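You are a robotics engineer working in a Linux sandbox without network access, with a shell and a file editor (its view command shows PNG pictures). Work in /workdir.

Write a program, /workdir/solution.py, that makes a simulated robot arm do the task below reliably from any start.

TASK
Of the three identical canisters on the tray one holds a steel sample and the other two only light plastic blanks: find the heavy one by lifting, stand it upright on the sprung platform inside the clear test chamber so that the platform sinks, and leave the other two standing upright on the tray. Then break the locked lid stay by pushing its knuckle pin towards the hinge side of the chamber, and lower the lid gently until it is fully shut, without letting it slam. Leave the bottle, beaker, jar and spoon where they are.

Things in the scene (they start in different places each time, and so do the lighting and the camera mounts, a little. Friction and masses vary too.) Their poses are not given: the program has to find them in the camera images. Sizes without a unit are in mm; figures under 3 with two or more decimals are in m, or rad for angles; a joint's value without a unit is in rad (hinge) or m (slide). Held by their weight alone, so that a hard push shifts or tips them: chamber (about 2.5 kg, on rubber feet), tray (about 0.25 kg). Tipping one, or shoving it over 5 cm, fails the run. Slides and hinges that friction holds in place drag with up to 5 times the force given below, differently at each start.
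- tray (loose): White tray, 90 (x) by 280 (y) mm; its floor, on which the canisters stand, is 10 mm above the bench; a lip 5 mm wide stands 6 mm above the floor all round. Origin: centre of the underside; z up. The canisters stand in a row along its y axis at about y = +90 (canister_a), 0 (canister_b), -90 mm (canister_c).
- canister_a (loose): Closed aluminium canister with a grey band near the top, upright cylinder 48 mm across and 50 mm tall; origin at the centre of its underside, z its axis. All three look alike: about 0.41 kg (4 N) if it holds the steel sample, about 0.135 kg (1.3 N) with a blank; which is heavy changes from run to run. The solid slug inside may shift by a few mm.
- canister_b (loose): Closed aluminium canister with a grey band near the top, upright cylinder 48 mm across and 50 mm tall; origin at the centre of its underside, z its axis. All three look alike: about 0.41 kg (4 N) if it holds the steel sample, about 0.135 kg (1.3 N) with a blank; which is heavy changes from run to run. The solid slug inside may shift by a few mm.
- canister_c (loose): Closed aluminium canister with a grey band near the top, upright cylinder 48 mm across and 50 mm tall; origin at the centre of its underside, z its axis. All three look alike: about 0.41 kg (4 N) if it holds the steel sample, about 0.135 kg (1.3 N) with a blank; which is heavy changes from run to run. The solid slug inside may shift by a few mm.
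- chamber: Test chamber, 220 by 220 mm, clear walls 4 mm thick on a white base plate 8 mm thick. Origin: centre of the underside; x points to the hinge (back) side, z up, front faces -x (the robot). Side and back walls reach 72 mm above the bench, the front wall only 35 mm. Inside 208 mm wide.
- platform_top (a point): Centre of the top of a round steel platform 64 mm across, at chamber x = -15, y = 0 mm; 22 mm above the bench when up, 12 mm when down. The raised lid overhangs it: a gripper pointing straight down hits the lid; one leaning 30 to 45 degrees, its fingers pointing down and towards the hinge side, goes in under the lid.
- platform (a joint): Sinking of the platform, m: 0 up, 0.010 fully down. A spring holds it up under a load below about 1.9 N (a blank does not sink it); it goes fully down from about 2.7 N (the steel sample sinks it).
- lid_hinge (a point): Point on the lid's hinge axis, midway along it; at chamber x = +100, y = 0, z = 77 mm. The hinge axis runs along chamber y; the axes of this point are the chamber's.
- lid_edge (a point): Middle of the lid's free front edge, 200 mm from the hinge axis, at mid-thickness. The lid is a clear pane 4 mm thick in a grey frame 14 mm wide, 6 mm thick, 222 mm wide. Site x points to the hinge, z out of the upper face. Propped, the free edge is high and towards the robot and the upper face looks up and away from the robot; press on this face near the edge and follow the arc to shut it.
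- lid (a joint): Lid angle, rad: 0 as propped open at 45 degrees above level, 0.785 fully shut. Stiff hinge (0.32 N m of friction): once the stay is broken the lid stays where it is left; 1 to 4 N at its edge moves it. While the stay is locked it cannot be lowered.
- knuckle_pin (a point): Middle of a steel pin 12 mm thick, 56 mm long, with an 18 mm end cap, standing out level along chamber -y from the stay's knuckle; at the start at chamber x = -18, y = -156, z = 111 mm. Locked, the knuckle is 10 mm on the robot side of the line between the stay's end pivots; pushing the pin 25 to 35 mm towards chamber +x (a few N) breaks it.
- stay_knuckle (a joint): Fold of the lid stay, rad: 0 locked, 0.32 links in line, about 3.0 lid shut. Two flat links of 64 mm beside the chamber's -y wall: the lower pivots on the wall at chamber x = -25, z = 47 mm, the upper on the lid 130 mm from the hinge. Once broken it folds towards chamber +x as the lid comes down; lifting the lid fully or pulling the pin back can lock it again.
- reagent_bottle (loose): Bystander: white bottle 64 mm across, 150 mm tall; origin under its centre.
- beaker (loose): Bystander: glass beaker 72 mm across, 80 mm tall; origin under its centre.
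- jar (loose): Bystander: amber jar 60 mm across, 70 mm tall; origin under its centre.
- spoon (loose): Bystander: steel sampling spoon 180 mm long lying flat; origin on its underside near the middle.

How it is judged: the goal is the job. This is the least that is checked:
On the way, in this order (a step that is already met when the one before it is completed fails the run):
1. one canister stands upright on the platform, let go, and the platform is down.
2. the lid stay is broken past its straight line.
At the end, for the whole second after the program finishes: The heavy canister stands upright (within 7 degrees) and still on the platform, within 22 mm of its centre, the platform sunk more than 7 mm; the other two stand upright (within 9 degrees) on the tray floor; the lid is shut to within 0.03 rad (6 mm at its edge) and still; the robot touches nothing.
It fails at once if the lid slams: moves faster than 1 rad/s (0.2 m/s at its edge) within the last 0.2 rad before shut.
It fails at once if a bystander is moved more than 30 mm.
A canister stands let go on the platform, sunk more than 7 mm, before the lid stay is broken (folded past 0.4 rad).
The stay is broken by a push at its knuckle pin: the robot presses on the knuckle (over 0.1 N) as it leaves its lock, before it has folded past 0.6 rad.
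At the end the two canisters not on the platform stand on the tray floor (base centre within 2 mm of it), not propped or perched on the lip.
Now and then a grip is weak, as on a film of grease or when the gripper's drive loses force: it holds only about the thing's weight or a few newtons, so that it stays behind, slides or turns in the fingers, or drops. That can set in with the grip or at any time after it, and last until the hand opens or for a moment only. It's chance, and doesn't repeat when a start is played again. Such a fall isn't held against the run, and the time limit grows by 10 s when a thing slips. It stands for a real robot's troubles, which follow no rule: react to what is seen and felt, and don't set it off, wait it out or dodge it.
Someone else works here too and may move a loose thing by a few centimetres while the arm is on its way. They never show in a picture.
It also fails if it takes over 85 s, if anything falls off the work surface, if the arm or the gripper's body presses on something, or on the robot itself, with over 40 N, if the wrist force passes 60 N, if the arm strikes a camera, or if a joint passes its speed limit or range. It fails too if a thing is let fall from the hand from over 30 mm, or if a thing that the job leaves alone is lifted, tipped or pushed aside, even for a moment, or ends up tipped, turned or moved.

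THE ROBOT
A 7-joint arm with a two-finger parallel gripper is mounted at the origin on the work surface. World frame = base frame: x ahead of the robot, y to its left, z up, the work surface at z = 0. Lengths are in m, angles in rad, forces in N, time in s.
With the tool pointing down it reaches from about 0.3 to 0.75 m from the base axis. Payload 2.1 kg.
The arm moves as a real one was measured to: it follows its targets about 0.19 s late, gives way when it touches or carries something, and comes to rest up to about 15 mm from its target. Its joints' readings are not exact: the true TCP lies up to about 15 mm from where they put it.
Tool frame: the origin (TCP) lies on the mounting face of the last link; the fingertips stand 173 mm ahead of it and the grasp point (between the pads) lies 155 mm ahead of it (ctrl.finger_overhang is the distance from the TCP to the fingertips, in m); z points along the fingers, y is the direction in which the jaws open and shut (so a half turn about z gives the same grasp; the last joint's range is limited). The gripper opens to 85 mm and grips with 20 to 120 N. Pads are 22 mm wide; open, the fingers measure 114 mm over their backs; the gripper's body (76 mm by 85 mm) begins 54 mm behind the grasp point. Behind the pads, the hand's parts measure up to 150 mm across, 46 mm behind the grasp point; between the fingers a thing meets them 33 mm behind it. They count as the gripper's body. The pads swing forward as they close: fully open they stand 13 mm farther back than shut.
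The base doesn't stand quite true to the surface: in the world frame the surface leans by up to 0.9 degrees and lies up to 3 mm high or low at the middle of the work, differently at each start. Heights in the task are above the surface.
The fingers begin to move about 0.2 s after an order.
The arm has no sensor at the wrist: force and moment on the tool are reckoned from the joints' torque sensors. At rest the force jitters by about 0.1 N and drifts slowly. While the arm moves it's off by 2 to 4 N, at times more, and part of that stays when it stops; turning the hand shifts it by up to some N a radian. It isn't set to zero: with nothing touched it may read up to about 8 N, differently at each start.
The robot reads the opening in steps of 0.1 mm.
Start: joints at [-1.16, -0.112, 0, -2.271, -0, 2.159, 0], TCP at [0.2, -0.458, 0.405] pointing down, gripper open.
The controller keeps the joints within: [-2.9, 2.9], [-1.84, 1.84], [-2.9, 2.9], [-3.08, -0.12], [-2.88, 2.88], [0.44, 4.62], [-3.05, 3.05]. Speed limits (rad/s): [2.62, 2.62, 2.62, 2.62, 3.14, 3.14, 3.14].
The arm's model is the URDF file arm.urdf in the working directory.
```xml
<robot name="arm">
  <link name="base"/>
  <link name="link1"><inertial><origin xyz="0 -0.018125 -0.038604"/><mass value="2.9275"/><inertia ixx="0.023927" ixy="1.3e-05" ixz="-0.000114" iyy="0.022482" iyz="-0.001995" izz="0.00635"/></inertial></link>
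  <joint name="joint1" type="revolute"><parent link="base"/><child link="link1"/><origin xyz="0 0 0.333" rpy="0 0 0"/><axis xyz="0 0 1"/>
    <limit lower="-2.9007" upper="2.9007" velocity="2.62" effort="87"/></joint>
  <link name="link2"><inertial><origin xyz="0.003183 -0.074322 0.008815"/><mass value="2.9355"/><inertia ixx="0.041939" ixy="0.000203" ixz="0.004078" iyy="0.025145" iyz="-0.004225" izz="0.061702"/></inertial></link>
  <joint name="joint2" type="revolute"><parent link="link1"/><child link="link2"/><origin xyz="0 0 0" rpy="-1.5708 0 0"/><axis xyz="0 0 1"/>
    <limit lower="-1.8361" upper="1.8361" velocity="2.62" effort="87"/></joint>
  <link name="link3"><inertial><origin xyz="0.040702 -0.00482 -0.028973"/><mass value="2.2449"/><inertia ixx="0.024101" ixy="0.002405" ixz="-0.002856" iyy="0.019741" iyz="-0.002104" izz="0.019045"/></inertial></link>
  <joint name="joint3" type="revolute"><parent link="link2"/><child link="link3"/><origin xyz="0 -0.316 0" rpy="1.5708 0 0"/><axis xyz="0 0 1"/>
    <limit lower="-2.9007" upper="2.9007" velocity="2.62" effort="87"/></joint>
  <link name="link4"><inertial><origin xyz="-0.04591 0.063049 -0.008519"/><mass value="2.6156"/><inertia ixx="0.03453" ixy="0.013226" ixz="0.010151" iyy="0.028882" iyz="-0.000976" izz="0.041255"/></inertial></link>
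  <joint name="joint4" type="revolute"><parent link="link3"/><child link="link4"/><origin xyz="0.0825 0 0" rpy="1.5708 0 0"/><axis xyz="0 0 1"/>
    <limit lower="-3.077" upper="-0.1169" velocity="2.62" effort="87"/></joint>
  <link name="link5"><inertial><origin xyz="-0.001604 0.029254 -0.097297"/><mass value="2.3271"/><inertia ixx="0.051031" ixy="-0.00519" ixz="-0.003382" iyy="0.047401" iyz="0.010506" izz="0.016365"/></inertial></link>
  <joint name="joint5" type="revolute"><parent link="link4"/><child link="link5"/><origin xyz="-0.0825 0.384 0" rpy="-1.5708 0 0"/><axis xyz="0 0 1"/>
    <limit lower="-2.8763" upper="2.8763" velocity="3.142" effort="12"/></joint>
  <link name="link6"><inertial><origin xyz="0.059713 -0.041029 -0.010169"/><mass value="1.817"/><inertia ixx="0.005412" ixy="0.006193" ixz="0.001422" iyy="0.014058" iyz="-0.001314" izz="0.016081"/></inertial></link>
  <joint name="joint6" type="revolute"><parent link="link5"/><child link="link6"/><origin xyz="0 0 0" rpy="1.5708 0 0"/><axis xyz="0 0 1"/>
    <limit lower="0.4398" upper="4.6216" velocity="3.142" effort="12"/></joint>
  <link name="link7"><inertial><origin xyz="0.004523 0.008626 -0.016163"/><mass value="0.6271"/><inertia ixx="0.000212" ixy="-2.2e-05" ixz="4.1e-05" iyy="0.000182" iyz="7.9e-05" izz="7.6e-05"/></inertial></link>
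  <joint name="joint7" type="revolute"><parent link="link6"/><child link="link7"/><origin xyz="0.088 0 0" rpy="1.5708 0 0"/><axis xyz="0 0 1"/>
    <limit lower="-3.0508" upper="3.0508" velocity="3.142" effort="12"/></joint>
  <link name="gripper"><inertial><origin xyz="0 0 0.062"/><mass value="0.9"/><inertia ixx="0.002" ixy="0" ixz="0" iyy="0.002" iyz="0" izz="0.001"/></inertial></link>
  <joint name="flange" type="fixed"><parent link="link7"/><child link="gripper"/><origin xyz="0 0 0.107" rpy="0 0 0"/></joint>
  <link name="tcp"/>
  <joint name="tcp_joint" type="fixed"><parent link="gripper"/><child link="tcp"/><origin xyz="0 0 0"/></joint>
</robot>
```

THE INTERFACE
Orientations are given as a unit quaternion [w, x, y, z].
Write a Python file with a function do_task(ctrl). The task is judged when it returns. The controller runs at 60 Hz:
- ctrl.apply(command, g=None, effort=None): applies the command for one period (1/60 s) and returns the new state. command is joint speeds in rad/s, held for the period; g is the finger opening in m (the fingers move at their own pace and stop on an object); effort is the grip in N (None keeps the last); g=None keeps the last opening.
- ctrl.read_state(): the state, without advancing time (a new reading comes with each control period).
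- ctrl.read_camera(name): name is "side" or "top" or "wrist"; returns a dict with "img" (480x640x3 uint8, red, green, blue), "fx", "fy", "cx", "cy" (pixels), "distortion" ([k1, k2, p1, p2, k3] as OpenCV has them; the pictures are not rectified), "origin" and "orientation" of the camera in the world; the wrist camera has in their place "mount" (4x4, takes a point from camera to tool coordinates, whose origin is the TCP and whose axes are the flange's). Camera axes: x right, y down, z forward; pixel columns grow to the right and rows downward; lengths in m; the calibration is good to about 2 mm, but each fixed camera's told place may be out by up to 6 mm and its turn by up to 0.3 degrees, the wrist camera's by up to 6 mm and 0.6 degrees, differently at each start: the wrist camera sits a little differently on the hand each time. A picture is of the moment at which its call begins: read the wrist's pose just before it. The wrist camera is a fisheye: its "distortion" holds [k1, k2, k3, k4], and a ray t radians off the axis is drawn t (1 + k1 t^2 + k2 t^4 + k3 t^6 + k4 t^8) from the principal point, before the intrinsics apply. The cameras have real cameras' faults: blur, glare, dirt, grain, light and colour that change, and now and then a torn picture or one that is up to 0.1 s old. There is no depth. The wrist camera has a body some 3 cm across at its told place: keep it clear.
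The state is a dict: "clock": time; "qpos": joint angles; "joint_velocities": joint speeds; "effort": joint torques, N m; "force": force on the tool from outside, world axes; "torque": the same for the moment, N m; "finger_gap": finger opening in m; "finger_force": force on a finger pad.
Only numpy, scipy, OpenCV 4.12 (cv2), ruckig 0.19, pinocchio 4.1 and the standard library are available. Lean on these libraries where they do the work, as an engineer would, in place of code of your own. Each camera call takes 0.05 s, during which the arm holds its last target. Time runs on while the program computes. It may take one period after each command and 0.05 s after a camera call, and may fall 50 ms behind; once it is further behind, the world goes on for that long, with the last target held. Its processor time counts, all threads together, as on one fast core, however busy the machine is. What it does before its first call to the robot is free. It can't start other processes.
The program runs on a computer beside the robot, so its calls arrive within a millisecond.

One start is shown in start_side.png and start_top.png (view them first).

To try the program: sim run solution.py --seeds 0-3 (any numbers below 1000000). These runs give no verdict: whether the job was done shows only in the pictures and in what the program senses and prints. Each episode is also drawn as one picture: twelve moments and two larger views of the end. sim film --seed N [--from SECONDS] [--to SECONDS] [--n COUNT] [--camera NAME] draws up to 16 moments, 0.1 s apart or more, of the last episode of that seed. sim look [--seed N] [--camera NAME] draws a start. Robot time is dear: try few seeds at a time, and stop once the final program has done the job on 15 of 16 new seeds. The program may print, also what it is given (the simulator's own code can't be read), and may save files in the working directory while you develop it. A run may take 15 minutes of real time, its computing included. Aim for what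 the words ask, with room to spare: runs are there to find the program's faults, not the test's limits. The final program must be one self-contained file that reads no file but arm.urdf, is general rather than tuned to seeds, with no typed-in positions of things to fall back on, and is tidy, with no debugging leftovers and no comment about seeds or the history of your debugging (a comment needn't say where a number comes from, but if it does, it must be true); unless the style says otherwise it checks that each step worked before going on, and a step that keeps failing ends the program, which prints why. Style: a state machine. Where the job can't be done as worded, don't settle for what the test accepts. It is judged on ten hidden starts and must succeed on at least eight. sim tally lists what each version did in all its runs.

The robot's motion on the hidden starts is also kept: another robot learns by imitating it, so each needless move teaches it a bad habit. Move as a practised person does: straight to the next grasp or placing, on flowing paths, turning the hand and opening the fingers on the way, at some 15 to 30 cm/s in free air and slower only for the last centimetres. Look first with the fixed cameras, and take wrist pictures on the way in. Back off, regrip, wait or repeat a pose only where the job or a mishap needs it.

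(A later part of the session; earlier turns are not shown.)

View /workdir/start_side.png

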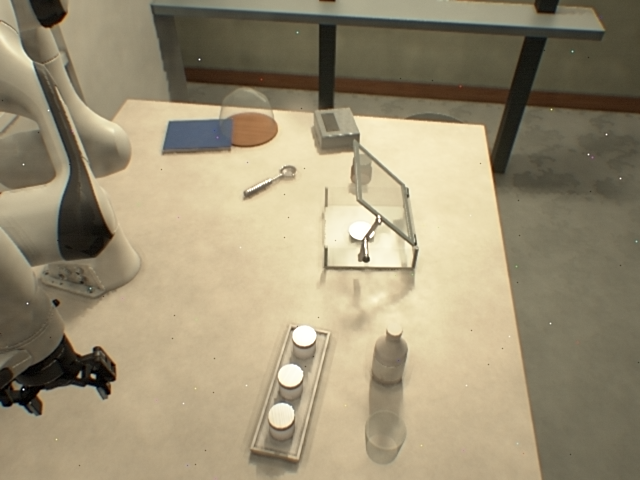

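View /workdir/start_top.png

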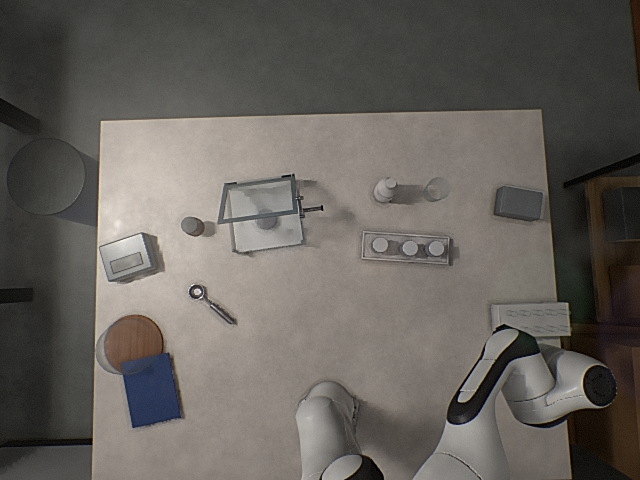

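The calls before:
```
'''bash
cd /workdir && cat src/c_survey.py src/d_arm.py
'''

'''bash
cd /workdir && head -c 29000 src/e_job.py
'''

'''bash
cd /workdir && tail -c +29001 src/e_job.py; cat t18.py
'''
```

```text
def search(view, model, params, tiles, steps, spread):
    """Try the steps about each tile's centre, then close in on the best of all."""
    params, _ = max((best_step(view, model, params + tile, steps, 1.5) for tile in tiles), key=SCORE)
    params, _ = best_step(view, model, params, steps * 0.4, 0.7)
    return refine(view, model, params, spread)


# ---------------------------------------------------------------- finding things

def sweep(view, model):
    """The best three level frames for a model within the arm's reach."""
    tile = 0.16
    steps = grid(span(tile / 2, 0.008), span(tile / 2, 0.008), [0.0], [0.0])
    found = [max((best_step(view, model, np.array([x, y, 0.0, yaw]), steps, 1.5) for yaw in span(0.4, 0.1)), key=SCORE)
             for x, y in grid(np.arange(0.3 + tile / 2, 0.76, tile), span(0.4, tile))]
    return [frame for frame, _ in sorted(found, key=SCORE)[-3:]]


def match_frame(view, model, guess):
    steps = grid(span(0.018, 0.003), span(0.018, 0.003), [0.0], span(0.09, 0.03))
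    frame, _ = best_step(view, model, guess, steps, 1.0)
    return refine(view, model, frame, [0.01, 0.01, 1e-4, 0.1])


def match_cans(view, tray):
    """The best three upright canisters on the tray that don't overlap, as (base, score)."""
    centre = to_world(tray, TRAY_FLOOR * UP)
    found = []
    for y in span(1.5 * CAN_PITCH, CAN_PITCH / 2):
        start = centre + y * rot_z(tray[3])[:, 1]
        base, _ = best_step(view, can_model, start, grid(span(0.036, 0.002), span(0.026, 0.002), [0.0]), 0)
        found.append(refine(view, can_model, base, [0.01, 0.01, 1e-4], (2,)))
    kept = []
    for base, score in sorted(found, key=SCORE, reverse=True):
        if all(np.linalg.norm(base - other) > 1.8 * CAN_RADIUS for other, _ in kept):
            kept.append((base, score))
    return kept[:3]


def match_pads(shot):
    """How far the pads seem shifted, which is how far the wrist camera sits the other way."""
    view = View(shot, shot["mount"])
    shift, _ = best_step(view, pads_model, np.zeros(3), grid(*[span(0.008, 0.001)] * 3), 0)
    return refine(view, pads_model, shift, [0.004] * 3, (2, 2))


def find_frame(views, model):
    """A model's level frame on the bench, swept for in the first view and averaged over those that see it; or None."""
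    matches = max(([match_frame(view, model, guess) for view in views] for guess in sweep(views[0], model)),
                  key=lambda pair: pair[0][1] + pair[1][1])
    frames = [frame for frame, score in matches if score > 0.45]
    return np.mean(frames, axis=0) if frames else None


def find_cans(views, tray):
    """The three canisters' bases, from the robot's right to its left, or None."""
    rows = [sorted(match_cans(view, tray), key=lambda match: match[0][1]) for view in views]
    rows = [row for row in rows if len(row) == 3 and min(score for _, score in row) > 0.4]
    if not rows:
        return None
    bases = np.array([[base for base, _ in row] for row in rows])
    if np.ptp(bases, axis=0).max() < CAN_RADIUS:
        return bases.mean(axis=0)
    return bases[np.argmax([sum(score for _, score in row) for row in rows])]


def find_newcomers(views, earlier_views):
    """Standing or lying canisters that both fixed cameras see now and did not before, best first."""
    offsets = span(0.052, 0.004)
    steps = grid(offsets, offsets, [0.0], [0.0], [0.0])
    attitudes = np.vstack([[0.0, 0.0], grid([np.pi / 2], np.arange(8) * np.pi / 8)])
    found = []
    for place, attitude in product(grid(np.arange(0.34, 0.7, 0.08), span(0.4, 0.08), [0.031]), attitudes):
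        params, total = np.r_[place, attitude], 0.0
        for view, earlier in zip(views, earlier_views):
            sighting = Sighting(view, tumbled_model, params)
            now = sighting.scores(steps)
            sighting.view = earlier
            fresh = now - 0.5 * np.maximum(sighting.scores(steps), 0.0)
            fresh = cv2.dilate(fresh.reshape(len(offsets), -1), np.ones((5, 5)))    # the cameras disagree a little
            total = total + cv2.blur(fresh, (3, 3)).ravel() / len(views)
        found.append((params + steps[np.argmax(total)], total.max()))
    return sorted(found, key=SCORE, reverse=True)


def match_tumbled(view, middle, may_lean):
    """A canister standing, lying or perhaps leaning near that place, right way round by its band; and its score."""

    def merit(match):
        """Seen end-on, all the model's arcs fall on one another and any round edge would satisfy them."""
        params, score = match
        return score * (abs(tumbled_axes(params)[:, 2] @ unit(view.eye - params[:3])) < 0.94)

    turns = np.arange(16) * np.pi / 8
    attitudes = np.vstack([[0.0, 0.0], grid([np.pi / 2], turns), grid([0.3, 0.6] if may_lean else [], turns[::2])])
    shifts = grid(span(0.03, 0.003), span(0.03, 0.003), span(0.012, 0.003), [0.0], [0.0])
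    rough = [best_step(view, tumbled_model, np.r_[middle + tile, attitude], shifts, 1.5)
             for tile, attitude in product(grid([-0.025, 0.025], [-0.025, 0.025], [0.0]), attitudes)]
    steps = grid(*[span(0.006, 0.002)] * 3, span(0.2, 0.1) if may_lean else [0.0], span(0.2, 0.1))
    spread = [0.02, 0.02, 0.02, 0.3 if may_lean else 0.01, 0.3]
    best = max((search(view, tumbled_model, params, np.zeros((1, 5)), steps, spread)
                for params, _ in sorted(rough, key=merit)[-12:]), key=merit)
    params, score = best[0], merit(best)
    if abs(params[3]) < 1.0:
        return params, score
    along = np.outer(span(0.002, 0.001), np.r_[tumbled_axes(params)[:, 2], 0.0, 0.0])
    print('     band',[best_step(view, band_model, way, along, 0)[1] for way in (params, params + [0.0, 0.0, 0.0, np.pi, 0.0])]) #DBG
    return max((params, params + [0.0, 0.0, 0.0, np.pi, 0.0]),
               key=lambda way: best_step(view, band_model, way, along, 0)[1]), score


# ---------------------------------------------------------------- the arm

GRASP_POINT = 0.155
GRIP_FORCE = 60.0
LAG, LAG_INERTIA = 0.19, 0.018    # target - joints = LAG * speed + LAG_INERTIA * acceleration
JOINT_STIFFNESS, TOOL_STIFFNESS = np.array([38.0, 30, 50, 26, 35, 25, 10]), np.repeat([430.0, 15.0], 3)
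JOINT_FRICTION = np.array([0.7, 0.8, 0.65, 0.8, 0.75, 0.6, 0.35])
SHOULDER, WRIST = np.array([0.0, 0.0, 0.333]), np.array([-0.088, 0.0, -0.107 - GRASP_POINT])
FOLDED = 0.223                    # shoulder to wrist with the elbow just short of its end stop


@dataclass
class Pose:
    """The grasp point, the fingers' bearing and their angle from straight down; the jaws open level."""
    point: np.ndarray
    yaw: float
    lean: float

    @property
    def axes(self):
        return pin.rpy.rpyToMatrix(np.pi, -self.lean, self.yaw)

    def moved(self, by):
        return Pose(self.point + by, self.yaw, self.lean)

    def back(self, distance, slant=None):
        """Drawn back along the fingers, or along a line that slants that much from the vertical."""
        line_of_retreat = self if slant is None else Pose(self.point, self.yaw, slant)
        return self.moved(-distance * line_of_retreat.axes[:, 2])

    def reachable(self):
        """Stood more upright, if the elbow can't fold far enough for this lean."""
        radial = Pose(self.point, np.arctan2(self.point[1], self.point[0]), self.lean)
        while radial.lean > 0.01 and np.linalg.norm(radial.point + radial.axes @ WRIST - SHOULDER) < FOLDED:
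            radial.lean -= 0.01
        return Pose(self.point, self.yaw, radial.lean)


class Kinematics:
    def __init__(self):
        self.model = pin.buildModelFromUrdf("arm.urdf")
        self.flange = self.model.getFrameId("tcp")
        tcp = self.model.frames[self.flange]
        ahead = tcp.placement * pin.SE3(np.eye(3), GRASP_POINT * UP)
        self.grasp = self.model.addFrame(pin.Frame("grasp", tcp.parentJoint, ahead, pin.FrameType.OP_FRAME))
        self.data = self.model.createData()

    def hand(self, q):
        pin.framesForwardKinematics(self.model, self.data, q)
        return self.data.oMf[self.grasp].copy()

    def pose(self, q):
        hand = self.hand(q)
        axes = hand.rotation
        return Pose(hand.translation.copy(), np.arctan2(axes[0, 1], -axes[1, 1]), np.arctan2(axes[2, 0], -axes[2, 2]))

    def jacobian(self, q):
        return pin.computeFrameJacobian(self.model, self.data, q, self.grasp, pin.LOCAL_WORLD_ALIGNED)

    def give(self, q, torques, weight):
        """How far the joints' springs give under these torques and a weight in the hand."""
        at_flange = pin.computeFrameJacobian(self.model, self.data, q, self.flange, pin.LOCAL_WORLD_ALIGNED)
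        stiffness = np.diag(JOINT_STIFFNESS) + at_flange.T * TOOL_STIFFNESS @ at_flange
        return np.linalg.solve(stiffness, torques + weight * self.jacobian(q)[2])

    def posture(self, pose):
        """Joints for a pose, reached from the elbow-up posture that keeps the arm in one upright plane."""
        bearing = np.arctan2(pose.point[1], pose.point[0])
        turn = wrapped(pose.yaw - bearing)
        q = np.array([bearing, 0.3, 0.0, -2.5, 0.0, 2.8 + pose.lean * np.cos(turn), -turn])
        return self.solve(pose, self.solve(pose, q, planar=10.0))

    def solve(self, pose, q, planar=1.0):
        """Joints for a pose, near q.

        Place and tilt are met closely. The bearing is traded against rolling the upper arm and the
        forearm, which keeps the wrist from flipping.
        """
        pose = pose.reachable()
        pull = planar * np.array([0, 0, 0.3, 0, 0.2, 0, 0])
        weights = np.array([100, 100, 100, 5, 5, 1.0])
        for _ in range(20):
            now = self.pose(q)
            tilt = pin.log3(Pose(pose.point, now.yaw, pose.lean).axes @ self.hand(q).rotation.T)
            error = np.r_[pose.point - now.point, tilt[:2], wrapped(pose.yaw - now.yaw)]
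            step = np.linalg.lstsq(np.vstack([weights[:, None] * self.jacobian(q), np.diag(pull)]),
                                   np.r_[weights * error, -pull * q], rcond=None)[0]
            size = np.abs(step).max()
            q = q + step * min(1.0, 0.4 / (size + 1e-9))
            if size < 3e-4:
                break
        return np.clip(q, self.model.lowerPositionLimit + 0.05, self.model.upperPositionLimit - 0.05)


class Path:
    """A spline in joint space that cuts the corners at its waypoints, run at a speed that suits each stretch."""

    BRAKE = 0.5

    def __init__(self, kinematics, corners, speed, slow):
        degree = min(2, len(corners) - 1)
        knots = np.r_[[0] * degree, np.linspace(0, 1, len(corners) - degree + 1), [1] * degree]
        self.joints = BSpline(knots, np.array(corners), degree)(np.linspace(0, 1, 40 * len(corners)))
        moves = np.diff([kinematics.hand(q).translation for q in self.joints], axis=0)
        turns = np.abs(np.diff(self.joints, axis=0)).max(1)
        lengths = np.maximum(np.linalg.norm(moves, axis=1), 0.16 * turns) + 1e-9
        self.marks = np.r_[0, np.cumsum(lengths)]
        self.length = self.marks[-1]
        bend = np.linalg.norm(np.diff(moves / lengths[:, None], axis=0), axis=1) / lengths[1:]
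        self.limits = np.r_[speed, np.minimum(speed, np.sqrt(1.0 / (bend + 1e-6))), speed]
        for stretch, limit in slow:
            within = self.marks >= self.length - stretch
            self.limits[within] = np.minimum(self.limits[within], limit)
        for i in reversed(range(len(lengths))):
            self.limits[i] = min(self.limits[i], np.sqrt(self.limits[i + 1] ** 2 + 2 * self.BRAKE * lengths[i]))

    def at(self, travelled):
        return np.array([np.interp(travelled, self.marks, column) for column in self.joints.T])


class Glide:
    """A jerk-limited approach to a target that may change on the way."""

    def __init__(self, size, speed, acceleration, jerk):
        self.otg, self.input, self.output = ruckig.Ruckig(size, DT), ruckig.InputParameter(size), ruckig.OutputParameter(size)
        self.input.max_velocity = [speed] * size
        self.input.max_acceleration = [acceleration] * size
        self.input.max_jerk = [jerk] * size
        self.input.current_position = self.input.target_position = [0.0] * size
        self.value, self.done = np.zeros(size), True

    def aim(self, target):
        self.input.target_position = list(target)
        self.done = False

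    def brake(self):
        self.input.control_interface = ruckig.ControlInterface.Velocity

    def step(self):
        if not self.done:
            self.done = self.otg.update(self.input, self.output) == ruckig.Result.Finished
            self.output.pass_to_input(self.input)
            self.value = np.array(self.output.new_position)
        return self.value


class Arm:
    """Runs paths one control period at a time; a path's end can be moved while it runs.

    Friction and load leave the joints short of their targets, so the targets lead by what the arm
    is expected to give. At low speed a trim integrates what is left of the difference from an arm
    with the same lag but no friction; it fades as each new path begins.
    """

    def __init__(self, ctrl, kinematics):
        self.ctrl, self.kinematics = ctrl, kinematics
        self.state = ctrl.read_state()
        self.reference = np.array(self.state["qpos"])
        self.target, self.ideal = self.reference.copy(), self.reference.copy()
        self.ideal_speed, self.trim = np.zeros(7), np.zeros(7)
        self.heading = np.zeros(7)    # which way each joint last turned, -1 to 1
        self.payload = self.borne = 0.0
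        self.opening = None
        self.path = self.goal = self.progress = self.shift = self.started = None
        self.forces = deque([self.state["force"]] * 180, maxlen=180)

    @property
    def clock(self):
        return self.state["clock"]

    @property
    def hand(self):
        return self.kinematics.hand(self.state["qpos"])

    @property
    def pose(self):
        return self.kinematics.pose(self.state["qpos"])

    @property
    def remaining(self):
        return self.path.length - self.progress.value[0]

    @property
    def moving(self):
        return self.path is not None and not (self.progress.done and self.shift.done)

    def force(self, seconds, ago=0.0):
        """Mean force on the tool over that many seconds, ending some time ago."""
        end = len(self.forces) - round(ago / DT)
        return np.mean(list(islice(self.forces, max(end - round(seconds / DT), 0), end)), axis=0)

    def start(self, poses, speed, slow=()):
        """Set off through the poses; slow holds (length before the end, speed) pairs."""
        corners = [self.reference] + [self.kinematics.posture(pose) for pose in poses]
        self.path = Path(self.kinematics, corners, speed, slow)
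        self.progress, self.shift = Glide(1, speed, 0.8, 6.0), Glide(7, 0.4, 1.5, 12.0)
        self.progress.aim([self.path.length])
        self.goal, self.started = poses[-1], self.clock

    def retarget(self, pose):
        end = self.path.joints[-1]
        self.shift.aim(self.kinematics.solve(pose, end) - end)

    def brake(self):
        self.progress.brake()
        self.shift.brake()
        while self.moving:
            self.tick()

    def tick(self, trimming=True):
        if self.moving:
            self.progress.input.max_velocity = [np.interp(self.progress.value[0], self.path.marks, self.path.limits)]
            reference = self.path.at(self.progress.step()[0]) + self.shift.step()
            self.heading = np.clip(self.heading + np.clip((reference - self.reference) / 0.006, -0.2, 0.2), -1, 1)
            self.reference = reference
        self.borne += 0.15 * (self.payload - self.borne)
        lead = self.kinematics.give(self.reference, JOINT_FRICTION * self.heading, self.borne)
        model = self.kinematics.model
        wanted = np.clip(self.reference + lead + self.trim, model.lowerPositionLimit + 0.02, model.upperPositionLimit - 0.02)
        command = np.clip((wanted - self.target) / DT, -2.0, 2.0)
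        self.target = self.target + command * DT
        before = self.clock
        self.state = self.ctrl.apply(command, self.opening, GRIP_FORCE)
        self.forces.append(self.state["force"])
        for _ in range(round((self.clock - before) / DT)):
            self.ideal_speed += DT * (self.reference - self.ideal - LAG * self.ideal_speed) / LAG_INERTIA
            self.ideal += DT * self.ideal_speed
        if self.moving and self.clock < self.started + 0.25:
            self.trim *= 0.85
        elif trimming:
            gain = 1.5 / (1 + (np.abs(self.ideal_speed).max() / 0.3) ** 2)
            self.trim = np.clip(self.trim + gain * DT * (self.ideal - self.state["qpos"]), -0.06, 0.06)

    def wait(self, seconds, trimming=False):
        for _ in range(round(seconds / DT)):
            self.tick(trimming)
```

```text
# ---------------------------------------------------------------- the job

CRUISE, NEAR, CREEP = 0.26, 0.06, 0.035
LEAN, LEAST_LEAN = 0.67, 0.63    # lets the hand in under the raised lid, so canisters are gripped leaning
SLANT = 0.35                     # of the way down to a canister in the open
GRIP_HEIGHT = 0.040              # keeps the knuckles above the neighbouring canisters
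READY_GAP = 0.070                # lets the fingers in between the canisters
CARRY_HEIGHT = 0.132             # takes a held canister over the chamber's corner posts
HEFT = 0.035
BLANK_WEIGHT, SAMPLE_WEIGHT = 1.3, 4.0
HEAVY = (BLANK_WEIGHT + SAMPLE_WEIGHT) / 2
REVERSAL = 2.0                   # the force reading lags the motion: this much more load going up than going down
FINGER_BACK, FINGERTIP_HALF, FINGERTIP_AHEAD = 0.0145, 0.008, 0.0184    # of the shut fingers
PIN_PUSH = 0.030
STAY_BROKEN = 0.38               # swing of the lower link, well past the straight line
PRESS_RADIUS, PRESS_SIDE = 0.178, -0.060
HELD_CAN, GOOD_CAN, SURE_CAN, GOOD_CHAMBER = 0.35, 0.42, 0.50, 0.50    # match scores
BUMP = 16.0
TRIES = 4
OUT_OF_THE_WAY = Pose(np.array([0.27, 0.0, 0.25]), 0.0, 0.0)

# Points on the hand, from the grasp point in the tool's axes.
HAND_HULL = np.array([[x, side * y, z] for side in (-1, 1) for x, y, z in
                      [(-0.038, 0.045, -0.125), (0.03, 0.045, -0.155), (-0.02, 0.08, -0.105), (-0.02, 0.075, -0.04)]])
HELD_HULL = np.vstack([HAND_HULL, grid([-0.046], [-0.026, 0.026], [0.016]), grid([-0.012], [-0.04, 0.04], [0.018])])
SHUT_HULL = np.vstack([HAND_HULL, grid([-0.012], [-0.016, 0.016], [0.02])])
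FINGER_BACKS = grid([-0.012, 0.0, 0.012], [-0.05, 0.05], [-0.03, -0.015, 0.0, 0.008])
KNUCKLES = grid([0.02], [-0.07, 0.07], [-0.10, -0.07, -0.04])


class Failure(Exception):
    pass


class Job:
    """The state machine: each state is a method that does one step, checks it, and returns the next state."""

    def __init__(self, ctrl, kinematics):
        self.ctrl = ctrl
        self.arm = Arm(ctrl, kinematics)
        self.setbacks = Counter()
        self.camera_shift = np.zeros(3)
        self.first_views = self.chamber = None
        self.swing = STAY_LOCKED
        self.cans = None        # where each canister's base last stood
        self.homes = {}         # where each stood on the tray
        self.weights = {}
        self.blanks = set()     # those that did not sink the platform
        self.current = 0
        self.tare = None        # upward force read with the hand empty, going down
        self.rest = None        # the hand's pose as it gripped
        self.fallen = None      # middle and attitude of a dropped canister
        self.held = None        # the held canister's base, from the grasp point

    def run(self):
        state = self.survey
        while state is not None:
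            print(f"{self.arm.clock:5.1f} s  {state.__name__}")
            state = state()

    def retry(self, state, why):
        self.setbacks[why] += 1
        if self.setbacks[why] >= TRIES:
            raise Failure(f"{why}, {TRIES} times")
        print(f"         {why}")
        return state

    # ---- moving and feeling

    def follow(self, look=None, marks=(), stop=None):
        """Run the started path. Returns False, with the arm braked, on a bump, on stop(), or with the goal unseen.

        look() is called as each mark (a distance from the path's end) is passed, and gives the
        corrected goal or None. It is called again if it saw nothing, or if the last mark's goal
        jumps, as it does in a stale picture.
        """
        arm = self.arm
        marks, looks, aim = list(marks), 0, arm.goal.point
        seen_at, lost = None, False
        while arm.moving:
            arm.tick()
            force = arm.force(0.05)
            bumped = (arm.clock > arm.started + 0.5 and np.linalg.norm(force) > BUMP
                      and np.linalg.norm(force - arm.force(0.3, ago=1.2)) > BUMP)
            if bumped or lost or (stop is not None and stop()):
                arm.brake()
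                return False
            if marks and arm.remaining < marks[0]:
                goal, looks = look(), looks + 1
                settled = goal is not None and (len(marks) > 1 or np.linalg.norm(goal.point - aim) < 0.007)
                if goal is not None:
                    arm.retarget(goal)
                    aim, seen_at = goal.point, arm.clock
                if settled or looks == 3:
                    marks, looks = marks[1:], 0
                    lost = not marks and (seen_at is None or seen_at < arm.clock - 1.0)
        return True

    def work_fingers(self, opening):
        """Order an opening and wait until the fingers have stopped."""
        arm = self.arm
        arm.opening, arm.payload = opening, 0.0
        arm.wait(0.25)
        gaps = deque(maxlen=4)
        for _ in range(90):
            arm.tick(trimming=False)
            gaps.append(arm.state["finger_gap"])
            if len(gaps) == gaps.maxlen and np.ptp(gaps) < 0.0004:
                break

    def hand_empty(self):
        return abs(self.arm.state["finger_gap"] - 2 * CAN_RADIUS) > 0.008

    def load(self, seconds):
        return self.tare - self.arm.force(seconds)[2]

    # ---- seeing

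    def fixed_views(self):
        return [View(self.ctrl.read_camera(name)) for name in ("top", "side")]

    def wrist_view(self):
        hand = self.arm.kinematics.hand(self.ctrl.read_state()["qpos"]).homogeneous
        shot = self.ctrl.read_camera("wrist")
        mount = np.array(shot["mount"])
        mount[:3, 3] -= self.camera_shift + GRASP_POINT * UP
        return View(shot, hand @ mount)

    def hide_hand(self, view, hull):
        hand = self.arm.hand
        view.hide(hull @ hand.rotation.T + hand.translation)
        return view

    def see_can(self, view, guess, reach, needed=GOOD_CAN):
        """The base of an upright canister near the guess, or None."""
        steps = grid(span(reach, reach / 11), span(reach, reach / 11), span(0.012, 0.003))
        base, score = search(view, can_model, guess, np.zeros((1, 3)), steps, [0.02] * 3)
        print('   can',((base-guess)*1e3).round(1),round(score,2),round(self.arm.clock,2)) #DBG
        return base if score > needed else None

    def see_can_at_rest(self, guess):
        for _ in range(3):
            base = self.see_can(self.wrist_view(), guess, 0.016)
            if base is not None:
                return base
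        return None

    def see_row(self, view):
        """Shift all three canisters as one, for the error of the fixed cameras or a moved tray."""
        steps = grid(span(0.024, 0.004), span(0.048, 0.004), span(0.012, 0.006))
        shift, score = search(view, partial(row_model, bases=self.cans), np.zeros(3),
                              grid([-0.024, 0.024], [0.0], [0.0]), steps, [0.03] * 3)
        print('   row',(shift*1e3).round(1),round(score,2)) #DBG
        if score > GOOD_CAN:
            self.cans = self.cans + shift
            self.chamber[2] += shift[2]

    def see_held_can(self, view):
        """Update how the canister sits in the hand; False if it isn't seen there."""
        point = self.arm.pose.point
        steps = grid(span(0.010, 0.002), span(0.008, 0.002), span(0.010, 0.002))
        base, score = search(view, can_model, point + self.held, grid([0.0], [0.0], [0.0, -0.018]), steps,
                             [0.02] * 3)
        print('   held',((base-point)*1e3).round(1),round(score,2),round(self.arm.clock,2)) #DBG
        if score > HELD_CAN:
            self.held = base - point
        return score > HELD_CAN

    def see_chamber(self, view, empty):
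        """Update the chamber's frame, searching more widely if it isn't where it was."""
        model = partial(chamber_model, empty=empty)
        steps = grid(span(0.012, 0.004), span(0.012, 0.004), span(0.012, 0.004), span(0.04, 0.04))
        for reach, needed in ((0.0, GOOD_CHAMBER + 0.12), (0.028, GOOD_CHAMBER)):
            tiles = grid(span(reach, 0.028), span(reach, 0.028), [0.0], [0.0])
            frame, score = search(view, model, self.chamber, tiles, steps, [0.02, 0.02, 0.01, 0.03])
            print('   chamber',reach,((frame-self.chamber)*1e3).round(1),round(score,2),round(self.arm.clock,2)) #DBG
            if score > needed:
                self.chamber = frame
                return True
        return False

    def see_stay(self, view):
        """Update the stay's swing and the chamber's frame, all but its height, which can't be told from above."""
        guess = np.r_[self.chamber, self.swing]
        steps = grid(span(0.012, 0.004), span(0.012, 0.004), [0.0], span(0.03, 0.03), span(0.06, 0.06))
        swings = grid([0.0], [0.0], [0.0], [0.0], np.array([STAY_LOCKED, 0.3, 0.48, 0.66, 0.84, 1.02]) - self.swing)
        for reach, needed in ((0.0, GOOD_CHAMBER + 0.08), (0.028, GOOD_CHAMBER)):
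            shifts = grid(span(reach, 0.028), span(reach, 0.028), [0.0], [0.0], [0.0])
            found, score = search(view, partial(chamber_model, empty=False), guess, shifts if reach else swings,
                                  steps, [0.02, 0.02, 0.0005, 0.03, 0.3])
            print('   stay',reach,((found-guess)*1e3).round(1),found[4].round(2),round(score,2),round(self.arm.clock,2)) #DBG
            if score > needed:
                self.chamber, self.swing = found[:4], found[4]
                return True
        return False

    # ---- poses and routes

    def in_chamber(self, point):
        return np.abs(to_local(self.chamber, point)[:2]).max() < 0.11

    def at_chamber(self, point, turn, lean):
        return Pose(to_world(self.chamber, np.asarray(point, float)), self.chamber[3] + turn, lean)

    def under_lid(self, point, lean):
        turn = np.clip(np.arctan2(point[1], point[0]) - self.chamber[3], -0.15, 0.15)
        return Pose(point, self.chamber[3] + turn, lean)

    def grip_pose(self):
        """Fingers pointing away from the robot's base, turned as far as neighbours and the knuckle pin demand."""
        point = self.cans[self.current] + GRIP_HEIGHT * UP
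        if self.in_chamber(point):
            return self.under_lid(point, LEAN)
        others = np.delete(self.cans, self.current, axis=0)
        pin_end = to_world(self.chamber, stay_geometry(self.swing)[0] - [0.0, PIN_LENGTH / 2, 0.0])
        bearing = np.arctan2(point[1], point[0])
        lean = Pose(point, bearing, LEAN).back(0.04, SLANT).reachable().lean

        def merit(pose):
            backs = point + FINGER_BACKS @ pose.axes.T
            room = np.linalg.norm(backs[:, None, :2] - others[:, :2], axis=2).min() - CAN_RADIUS
            room_at_pin = np.linalg.norm(point + KNUCKLES @ pose.axes.T - pin_end, axis=1).min()
            return min(room, 0.012) + 0.5 * min(room_at_pin, 0.04) - 0.04 * (pose.yaw - bearing) ** 2

        return max((Pose(point, bearing + turn, lean) for turn in span(0.6, 0.1)), key=merit)

    def platform_pose(self):
        """The hand's pose with the held canister on the sunk platform."""
        point = to_world(self.chamber, PLATFORM - (PLATFORM_TRAVEL + 0.002) * UP) - self.held[2] * UP
        return self.under_lid(point, max(self.rest.lean, LEAST_LEAN))

    def doorway(self, outside, inside):
        """Waypoints from above a pose in the open, round the stay, to the chamber's open front."""
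        x, y, _ = to_local(self.chamber, outside.point)
        route = [outside.moved((self.chamber[2] + CARRY_HEIGHT - 0.008 - outside.point[2]) * UP)]
        if y < -0.12:
            corner = [min(x, -0.115), max(y, -0.2), CARRY_HEIGHT]
            route.append(self.at_chamber(corner, outside.yaw / 2 - self.chamber[3], inside.lean))
        return route + [self.at_chamber([-0.12, -0.02, CARRY_HEIGHT], inside.yaw - self.chamber[3], inside.lean)]

    def reach_route(self, here, goal):
        slant = goal.lean if self.in_chamber(goal.point) else SLANT
        if self.in_chamber(here.point):
            route = [here.back(0.05)] if self.in_chamber(goal.point) else [here.back(0.11)]
        elif here.point[2] < goal.point[2] + 0.03:
            route = [here.back(0.06, SLANT)]
        else:
            route = []
        above = goal.back(0.07, slant)
        if not route:
            above = above.moved(0.2 * (here.point - above.point))
        return route + [above, goal.back(0.04, slant), goal]

    def carry_route(self, here, goal):
        route = [] if self.in_chamber(here.point) else self.doorway(here, goal)
        return route + [goal.moved(0.045 * UP - 0.005 * rot_z(goal.yaw)[:, 0]), goal.moved(0.02 * UP), goal]

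    def pin_pose(self, push):
        """The shut fingers' back against the pin, that far into its push; the hand leans clear of the lid."""
        centre, _ = stay_geometry(np.arcsin(np.sin(STAY_LOCKED) + max(push, 0.0) / STAY_LINK))
        return self.at_chamber(centre + [min(push, 0.0) - PIN_RADIUS - FINGER_BACK, 0.0, -0.004], np.pi / 2, 0.28)

    def pin_route(self, here):
        if self.in_chamber(here.point) and here.lean > 0.4:
            route = [here.back(0.12), self.at_chamber([-0.135, -0.12, 0.17], 0.9, 0.15)]
        elif here.point[2] > 0.2:
            route = [self.at_chamber([-0.08, -0.175, 0.28], np.pi / 2, 0.15)]
        else:
            route = []
        return route + [self.pin_pose(-0.04).back(0.04)] + [self.pin_pose(push) for push in (-0.015, 0.01, PIN_PUSH)]

    def lid_pose(self, angle):
        """The shut fingertips on the lid's upper face at that angle."""
        out, normal = lid_axes(angle)
        contact = HINGE + PRESS_RADIUS * out + 0.002 * normal
        return self.at_chamber(contact + [FINGERTIP_HALF, PRESS_SIDE, FINGERTIP_AHEAD], np.pi / 2, 0.0)

    def lid_route(self, here):
        """Up past the lid's side, or off its face, to above its raised edge."""
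        over = self.at_chamber([-0.012, -0.08, 0.275], np.pi / 2, 0.0)
        if self.in_chamber(here.point):
            return [here.moved((over.point[2] - here.point[2]) * UP), over]
        off_the_pin = here.moved(-0.02 * rot_z(self.chamber[3])[:, 0]).back(0.012)
        return [off_the_pin, self.at_chamber([-0.02, -0.175, 0.275], np.pi / 2, 0.12), over]

    # ---- states

    def survey(self):
        """Find the chamber and the canisters in the fixed cameras, and the wrist camera's seat on the hand."""
        self.first_views = self.fixed_views()
        shift, score = match_pads(self.ctrl.read_camera("wrist"))
        if score < 0.7:
            shift, score = match_pads(self.ctrl.read_camera("wrist"))
        if score > 0.55:
            self.camera_shift = shift
        views = self.first_views[::-1] if self.setbacks.total() % 2 else self.first_views
        self.chamber, tray = find_frame(views, chamber_model), find_frame(views, tray_model)
        self.cans = None if tray is None else find_cans(views, tray)
        print('   ',self.camera_shift.round(4),round(score,2),self.chamber,tray) #DBG
        self.arm.tick(trimming=False)
        if self.chamber is None or self.cans is None:
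            return self.retry(self.survey, "the things were not all found")
        return self.reach_can

    def reach_can(self):
        arm, goal = self.arm, self.grip_pose()
        arm.opening = READY_GAP
        arm.start(self.reach_route(arm.pose, goal), CRUISE, [(0.04, NEAR)])

        def look():
            nonlocal goal
            view = self.wrist_view()
            if self.current not in self.homes:
                self.see_row(view)
            base = self.see_can(view, self.cans[self.current], 0.036)
            if base is None:
                return None
            self.cans[self.current] = base
            shift = base + GRIP_HEIGHT * UP - goal.point
            goal = self.grip_pose() if np.linalg.norm(shift) > 0.02 else goal.moved(shift)
            return goal

        if not self.follow(look, [mark for mark in (0.19, 0.085) if mark < arm.remaining - 0.07] + [0.04]):
            return self.retry(self.find_can, "the way in to the canister was not clear")
        arm.wait(0.15, trimming=True)
        self.tare = arm.force(0.9)[2]
        return self.grip_can

    def grip_can(self):
        arm = self.arm
        base = self.see_can(self.wrist_view(), self.cans[self.current], 0.016)
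        if base is not None:
            self.cans[self.current] = base
        print('   off',((self.cans[self.current] + GRIP_HEIGHT * UP - arm.pose.point)@rot_z(arm.pose.yaw)*1e3).round(1),round(arm.pose.lean,2)) #DBG
        if np.linalg.norm(self.cans[self.current] + GRIP_HEIGHT * UP - arm.pose.point) > 0.011:
            return self.retry(self.reach_can, "the canister was not between the pads")
        self.work_fingers(0.0)
        if self.hand_empty():
            return self.retry(self.find_can, "the fingers did not close on the canister")
        self.rest = arm.pose
        self.held = self.cans[self.current] - self.rest.point
        self.homes.setdefault(self.current, self.rest.point * [1, 1, 0] + self.cans[self.current] * UP)
        if self.rest.lean < LEAST_LEAN - 0.2:
            self.fallen = np.r_[self.cans[self.current] + CAN_HEIGHT / 2 * UP, 0.0, 0.0]
            return self.retry(self.stand_can_up, "the canister stands too near the base for a leaning grip")
        return self.lift_can

    def lift_can(self):
        """The force reading is only true on average while the arm moves, so the weight is taken on the way up."""
        arm, gripped_at = self.arm, self.held[2]
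        arm.payload = HEAVY
        arm.start([self.rest.moved(HEFT * UP)], 0.045)
        aloft = 0.0
        while arm.moving or aloft == 0.0 and arm.clock < arm.started + 2.0:
            arm.tick()
            aloft += DT * (arm.pose.point[2] > self.rest.point[2] + 0.003)
        arm.wait(0.1, trimming=True)
        weight = self.load(aloft + 0.1) - REVERSAL
        if self.hand_empty():
            return self.retry(self.find_can, "the canister slipped out of the fingers")
        if not any(self.see_held_can(self.wrist_view()) for _ in range(2)) or self.held[2] < gripped_at - 0.007:
            return self.retry(self.put_down_to_regrip, "the canister slid in the fingers")
        if self.current in self.blanks:
            return self.return_can
        if self.weights.get(self.current, 0.0) > HEAVY:
            return self.carry_can
        self.weights[self.current] = weight
        print(f"         canister {self.current} weighs {weight:.1f} N going up")
        return self.carry_can if weight > HEAVY + 0.5 else self.return_can

    def put_down_to_regrip(self):
        arm = self.arm
        height = max(self.cans[self.current][2] - self.held[2], self.rest.point[2])
        arm.start([self.rest.moved((height - self.rest.point[2]) * UP)], CREEP)
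        carrying = arm.force(0.3)[2]
        self.follow(stop=lambda: self.hand_empty() or arm.force(0.1)[2] > carrying + 8)
        return self.find_can

    def return_can(self):
        """Stand the canister where it was, weighing it again on the way down."""
        arm, here = self.arm, self.arm.pose
        arm.payload = BLANK_WEIGHT
        home = self.homes[self.current] - (self.held[2] + 0.0015) * UP
        hefted = np.linalg.norm((home - here.point)[:2]) < 0.012
        if hefted:
            goal = Pose(home, self.rest.yaw, self.rest.lean)
            arm.start([goal], 0.045)
        else:
            goal = Pose(home, np.arctan2(home[1], home[0]), self.rest.lean)
            way_out = self.doorway(goal, here)[::-1] if self.in_chamber(here.point) else [goal.moved(0.07 * UP)]
            arm.start([here.moved(0.02 * UP)] + way_out + [goal.moved(0.03 * UP), goal], CRUISE, [(0.025, CREEP)])
        sinking, weighed = 0.0, not hefted or self.current in self.blanks

        def stop():
            nonlocal sinking, weighed
            height = arm.pose.point[2]
            sinking += DT * (height < here.point[2] - 0.002)
            if not weighed and height < home[2] + 0.011:
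                weighed = True
                self.weights[self.current] = (self.weights[self.current] + self.load(sinking)) / 2
                print(f"         canister {self.current} weighs {self.weights[self.current]:.1f} N both ways")
            return self.hand_empty() or (weighed and self.is_sample(self.current))

        if not self.follow(stop=stop):
            if self.hand_empty() or not self.is_sample(self.current):
                return self.retry(self.find_can, "the canister was not brought down to the tray")
            return self.carry_can
        arm.wait(0.1, trimming=True)
        self.work_fingers(READY_GAP)
        base = self.see_can_at_rest(self.homes[self.current])
        if base is None or abs(base[2] - self.homes[self.current][2]) > 0.006:
            return self.retry(self.find_can, "the canister does not stand on the tray")
        self.cans[self.current] = base
        return self.choose_can

    def is_sample(self, can):
        return can not in self.blanks and self.weights[can] > HEAVY

    def choose_can(self):
        """The next one not yet weighed; after that, the heaviest that the platform has not turned down."""
        left = [can for can in range(3) if can not in self.blanks]
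        if not left:
            raise Failure("no canister sinks the platform")
        self.current = max(left, key=lambda can: self.weights.get(can, np.inf))
        if self.current in self.weights:
            self.weights[self.current] = np.inf
        return self.reach_can

    def carry_can(self):
        arm = self.arm
        inside = self.in_chamber(arm.pose.point) and arm.pose.point[2] < self.chamber[2] + 0.11
        arm.payload = SAMPLE_WEIGHT
        arm.start(self.carry_route(arm.pose, self.platform_pose()), CRUISE, [(0.08, 0.14), (0.022, CREEP)])

        def look():
            view = self.wrist_view()
            if arm.remaining < 0.1:
                self.see_held_can(view)
            seen = self.see_chamber(self.hide_hand(view, HELD_HULL), empty=True)
            return self.platform_pose() if seen or inside else None

        self.follow(look, [mark for mark in (0.25, 0.15) if mark < arm.remaining - 0.07] + [0.07], self.hand_empty)
        if self.hand_empty():
            return self.retry(self.find_can, "the canister slipped out of the fingers")
        if arm.remaining > 0.02:
            return self.retry(self.carry_can, "the way in to the platform was not clear")
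        arm.wait(0.1, trimming=True)
        return self.release_can

    def release_can(self):
        """Let go and see whether the platform stays down: under a blank it springs back."""
        held_at = self.arm.pose.point + self.held
        self.work_fingers(READY_GAP)
        base = self.see_can_at_rest(held_at)
        if base is None:
            return self.retry(self.find_can, "the canister does not stand on the platform")
        self.cans[self.current] = base
        off = to_local(self.chamber, base) - (PLATFORM - PLATFORM_TRAVEL * UP)
        print('   placed',(off*1e3).round(1),'rise',((base-held_at)[2]*1e3).round(1)) #DBG
        if np.linalg.norm(off[:2]) > 0.014:
            return self.retry(self.reach_can, "the canister stands off the platform's centre")
        if off[2] + (base - held_at)[2] > 0.009:
            self.blanks.add(self.current)
            return self.retry(self.reach_can, "the platform did not sink")
        return self.break_stay

    def break_stay(self):
        arm, start = self.arm, self.arm.pose.point
        arm.start(self.pin_route(arm.pose), CRUISE, [(PIN_PUSH + 0.045, 0.12), (PIN_PUSH + 0.015, 0.05)])

        def shut_fingers_once_clear():
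            if np.linalg.norm(arm.pose.point - start) > 0.06:
                arm.opening = 0.0
            return False

        def look():
            view = self.hide_hand(self.wrist_view(), SHUT_HULL)
            return self.pin_pose(PIN_PUSH) if self.see_chamber(view, empty=False) else None

        if not self.follow(look, [0.12, 0.065], shut_fingers_once_clear):
            return self.retry(self.break_stay, "the way to the knuckle pin was not clear")
        arm.wait(0.15, trimming=True)
        short = to_local(self.chamber, self.pin_pose(PIN_PUSH).point)[0] - to_local(self.chamber, arm.pose.point)[0]
        print('   pushed short',round(short*1e3,1),arm.force(.1).round(1)) #DBG
        if short > 0.010:
            return self.retry(self.break_stay, "the knuckle pin did not give way")
        self.swing = np.arcsin(np.sin(STAY_LOCKED) + (PIN_PUSH - short) / STAY_LINK)
        return self.shut_lid

    def shut_lid(self):
        """Check the stay on the way up, then press the lid down along its arc until it is felt to land."""
        arm = self.arm
        last = LID_SHUT + 0.08
        stroke = PRESS_RADIUS * last
        press = [self.lid_pose(angle) for angle in np.linspace(0.0, last, 7)]
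        arm.start(self.lid_route(arm.pose) + [press[0].moved(0.03 * UP)] + press,
                  CRUISE, [(stroke + 0.012, 0.07), (0.04, CREEP)])

        def look():
            return self.lid_pose(last) if self.see_stay(self.hide_hand(self.wrist_view(), SHUT_HULL)) else None

        def landed():
            low = arm.pose.point[2] < self.lid_pose(LID_SHUT).point[2] + 0.02
            return low and arm.force(0.07)[2] > arm.force(0.5, ago=0.5)[2] + 5.0

        self.follow(look, [stroke + 0.11, stroke + 0.05], lambda: self.swing < STAY_BROKEN or landed())
        print('   lid',landed(),((arm.pose.point-self.lid_pose(LID_SHUT).point)*1e3).round(1),(arm.force(.07)-arm.force(0.5, ago=0.5)).round(1)) #DBG
        if self.swing < STAY_BROKEN:
            return self.retry(self.break_stay, "the stay is still locked")
        return self.leave if landed() else self.retry(self.shut_lid, "the lid was not felt to land")

    def leave(self):
        self.arm.start([self.arm.pose.moved(0.06 * UP)], CRUISE)
        self.follow()
        self.arm.wait(LAG)
        return None

    # ---- states after a mishap

    def find_can(self):
        """Open the hand and see whether the canister still stands where it did."""
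        self.work_fingers(READY_GAP)
        if np.linalg.norm(self.cans[self.current] - self.arm.pose.point) < 0.12:
            base = self.see_can(self.wrist_view(), self.cans[self.current], 0.016, SURE_CAN)
            if base is not None:
                self.cans[self.current] = base
                return self.reach_can
        return self.search_bench

    def search_bench(self):
        """Draw the arm out of the fixed cameras' way and look for the canister."""
        arm, here = self.arm, self.arm.pose
        arm.start([here.back(0.10, None if self.in_chamber(here.point) else 0.0), OUT_OF_THE_WAY], CRUISE)
        self.follow()
        arm.wait(0.3)
        self.see_chamber(self.hide_hand(self.wrist_view(), HAND_HULL), empty=True)
        others = np.delete(self.cans, self.current, axis=0)
        found = [(params, score) for params, score in find_newcomers(self.fixed_views(), self.first_views)
                 if np.linalg.norm(others[:, :2] - params[:2], axis=1).min() > 1.8 * CAN_RADIUS]
        for p,sc in found[:5]: print('     cand',p.round(3),round(sc,2)) #DBG
        arm.tick(trimming=False)
        self.fallen, score = found[0]
        return self.inspect_can if score > 0.3 else self.retry(self.search_bench, "the canister was not found")

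    def inspect_can(self):
        """Look at it from close by, to be sure of it and to see which way up it is."""
        arm, middle = self.arm, self.fallen[:3]
        inside = self.in_chamber(middle)
        facing = self.under_lid(middle, LEAN) if inside else Pose(middle, np.arctan2(middle[1], middle[0]), 0.15)
        arm.start([facing.back(0.17, max(facing.lean, 0.5)), facing.back(0.10, max(facing.lean, 0.5))], CRUISE)
        self.follow()
        arm.wait(0.3)
        self.fallen, score = match_tumbled(self.wrist_view(), middle, may_lean=inside)
        arm.tick(trimming=False)
        print('   inspected',self.fallen.round(3),round(score,2)) #DBG
        if score < SURE_CAN:
            return self.retry(self.search_bench, "the canister was not found")
        self.cans[self.current] = self.fallen[:3] - CAN_HEIGHT / 2 * UP
        standing = tumbled_axes(self.fallen)[2, 2] > np.cos(0.2)
        return self.reach_can if standing else self.retry(self.grip_fallen_can, "the canister has fallen over")

    def fallen_pose(self):
        """Across a fallen canister's middle; in the open, leaning over its top end, to leave room to turn it up."""
        middle, axis = self.fallen[:3], tumbled_axes(self.fallen)[:, 2]
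        bearing = np.arctan2(axis[1], axis[0])
        if self.in_chamber(middle):
            square_on = wrapped(4 * (bearing - self.chamber[3])) / 4
            return Pose(middle + 0.006 * UP, self.chamber[3] + np.clip(square_on, -0.3, 0.3), LEAN)
        radial = np.arctan2(middle[1], middle[0])
        lean = 0.0 if self.in_chamber(middle + 0.1 * axis) else -0.3
        return Pose(middle + 0.004 *
```

```text
 UP, radial + np.clip(wrapped(bearing - radial), -2.9, 2.9), lean)

    def grip_fallen_can(self):
        arm, goal = self.arm, self.fallen_pose()
        arm.opening = 0.08
        arm.start([goal.back(0.10), goal.back(0.08), goal], CRUISE, [(0.07, NEAR)])

        def look():
            steps = grid(span(0.02, 0.002), span(0.02, 0.002), span(0.008, 0.004), [0.0], span(0.2, 0.1))
            self.fallen, score = search(self.wrist_view(), tumbled_model, self.fallen, np.zeros((1, 5)), steps,
                                        [0.02, 0.02, 0.02, 0.01, 0.2])
            print('   fallen',self.fallen.round(3),round(score,2)) #DBG
            return self.fallen_pose() if score > SURE_CAN else None

        if not self.follow(look, [0.05]):
            return self.find_can
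        arm.wait(0.15, trimming=True)
        self.work_fingers(0.0)
        print('   gap',arm.state['finger_gap'],arm.pose) #DBG
        return self.find_can if self.hand_empty() else self.stand_can_up

    def stand_can_up(self):
        """Take it to the free bench before the tray and let go as nearly upright as the hand can turn it."""
        arm, here = self.arm, self.arm.pose
        axis, middle = tumbled_axes(self.fallen)[:, 2] @ here.axes, (self.fallen[:3] - here.point) @ here.axes
        spot = min(self.homes.values(), key=lambda home: home[1]) - [0.11, 0.0, TRAY_FLOOR]
        spot[1] = min(spot[1], -np.sqrt(max(0.5 ** 2 - spot[0] ** 2, 0.0)))
        goal = max((Pose(spot, np.arctan2(spot[1], spot[0]), lean) for lean in np.linspace(0.2, 0.92, 10)),
                   key=lambda pose: (pose.axes @ axis)[2])
        upright = abs((goal.axes @ axis)[2])
        height = CAN_HEIGHT / 2 * upright + CAN_RADIUS * np.sqrt(1 - upright ** 2)
        goal = goal.moved(height * UP - goal.axes @ middle)
        clear = here.moved((self.chamber[2] + CARRY_HEIGHT - here.point[2]) * UP)
        way_out = [here.moved(0.04 * UP)] + self.doorway(goal, here)[:0:-1] if self.in_chamber(here.point) else [clear]
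        arm.payload = SAMPLE_WEIGHT
        arm.start(way_out + [goal.moved(0.11 * UP), goal.moved(0.04 * UP), goal], CRUISE, [(0.025, CREEP)])
        if self.follow(stop=self.hand_empty):
            arm.wait(0.15, trimming=True)
            self.work_fingers(0.085)
            arm.start([arm.pose.back(0.06, SLANT)], CRUISE)
            self.follow()
            arm.wait(0.4)
            self.cans[self.current] = spot
        return self.find_can


def do_task(ctrl):
    kinematics = Kinematics()
    try:
        Job(ctrl, kinematics).run()
        print("Done.")
    except Failure as failure:
        print(f"Stopped: {failure}.")
from t9 import *
import io,contextlib
rng=np.random.default_rng(0);bad=n=0
for f in sorted(glob.glob('data/r*.pkl')):
  D,shots=load(f[5:-4]);V=[View(k) for _,_,k in shots[:2]];shift=match_pads(shots[2][2])[0]
  ch=find_frame(V,chamber_model);cans=find_cans(V,find_frame(V,tray_model));c2=find_cans(V[::-1],find_frame(V[::-1],tray_model))
  print(f,np.abs(cans-c2).max().round(3),np.abs(ch-find_frame(V[::-1],chamber_model)).max().round(3),end=' ')
  j=Job.__new__(Job);j.arm=type('A',(),{'clock':0});j.chamber=ch
  for _,st,k in shots[3:6]:
    v=View(k,campose(st,k,shift))
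    def go(c):
      j.cans=c.copy()
      with contextlib.redirect_stdout(io.StringIO()): j.see_row(v);return j.see_can(v,j.cans[0],.036)
    ref=go(cans);e=[]
    for i in range(8):
      a=rng.uniform(0,6.28);d=.032*np.array([np.cos(a),np.sin(a),0]);c=cans+d*(1 if i%2 else np.array([[1],[0],[0]]));b=go(c)
      e.append(99 if b is None else np.linalg.norm(b-ref)*1e3)
    print(np.sort(e)[-2:].round(),end=' ')
  print()
```

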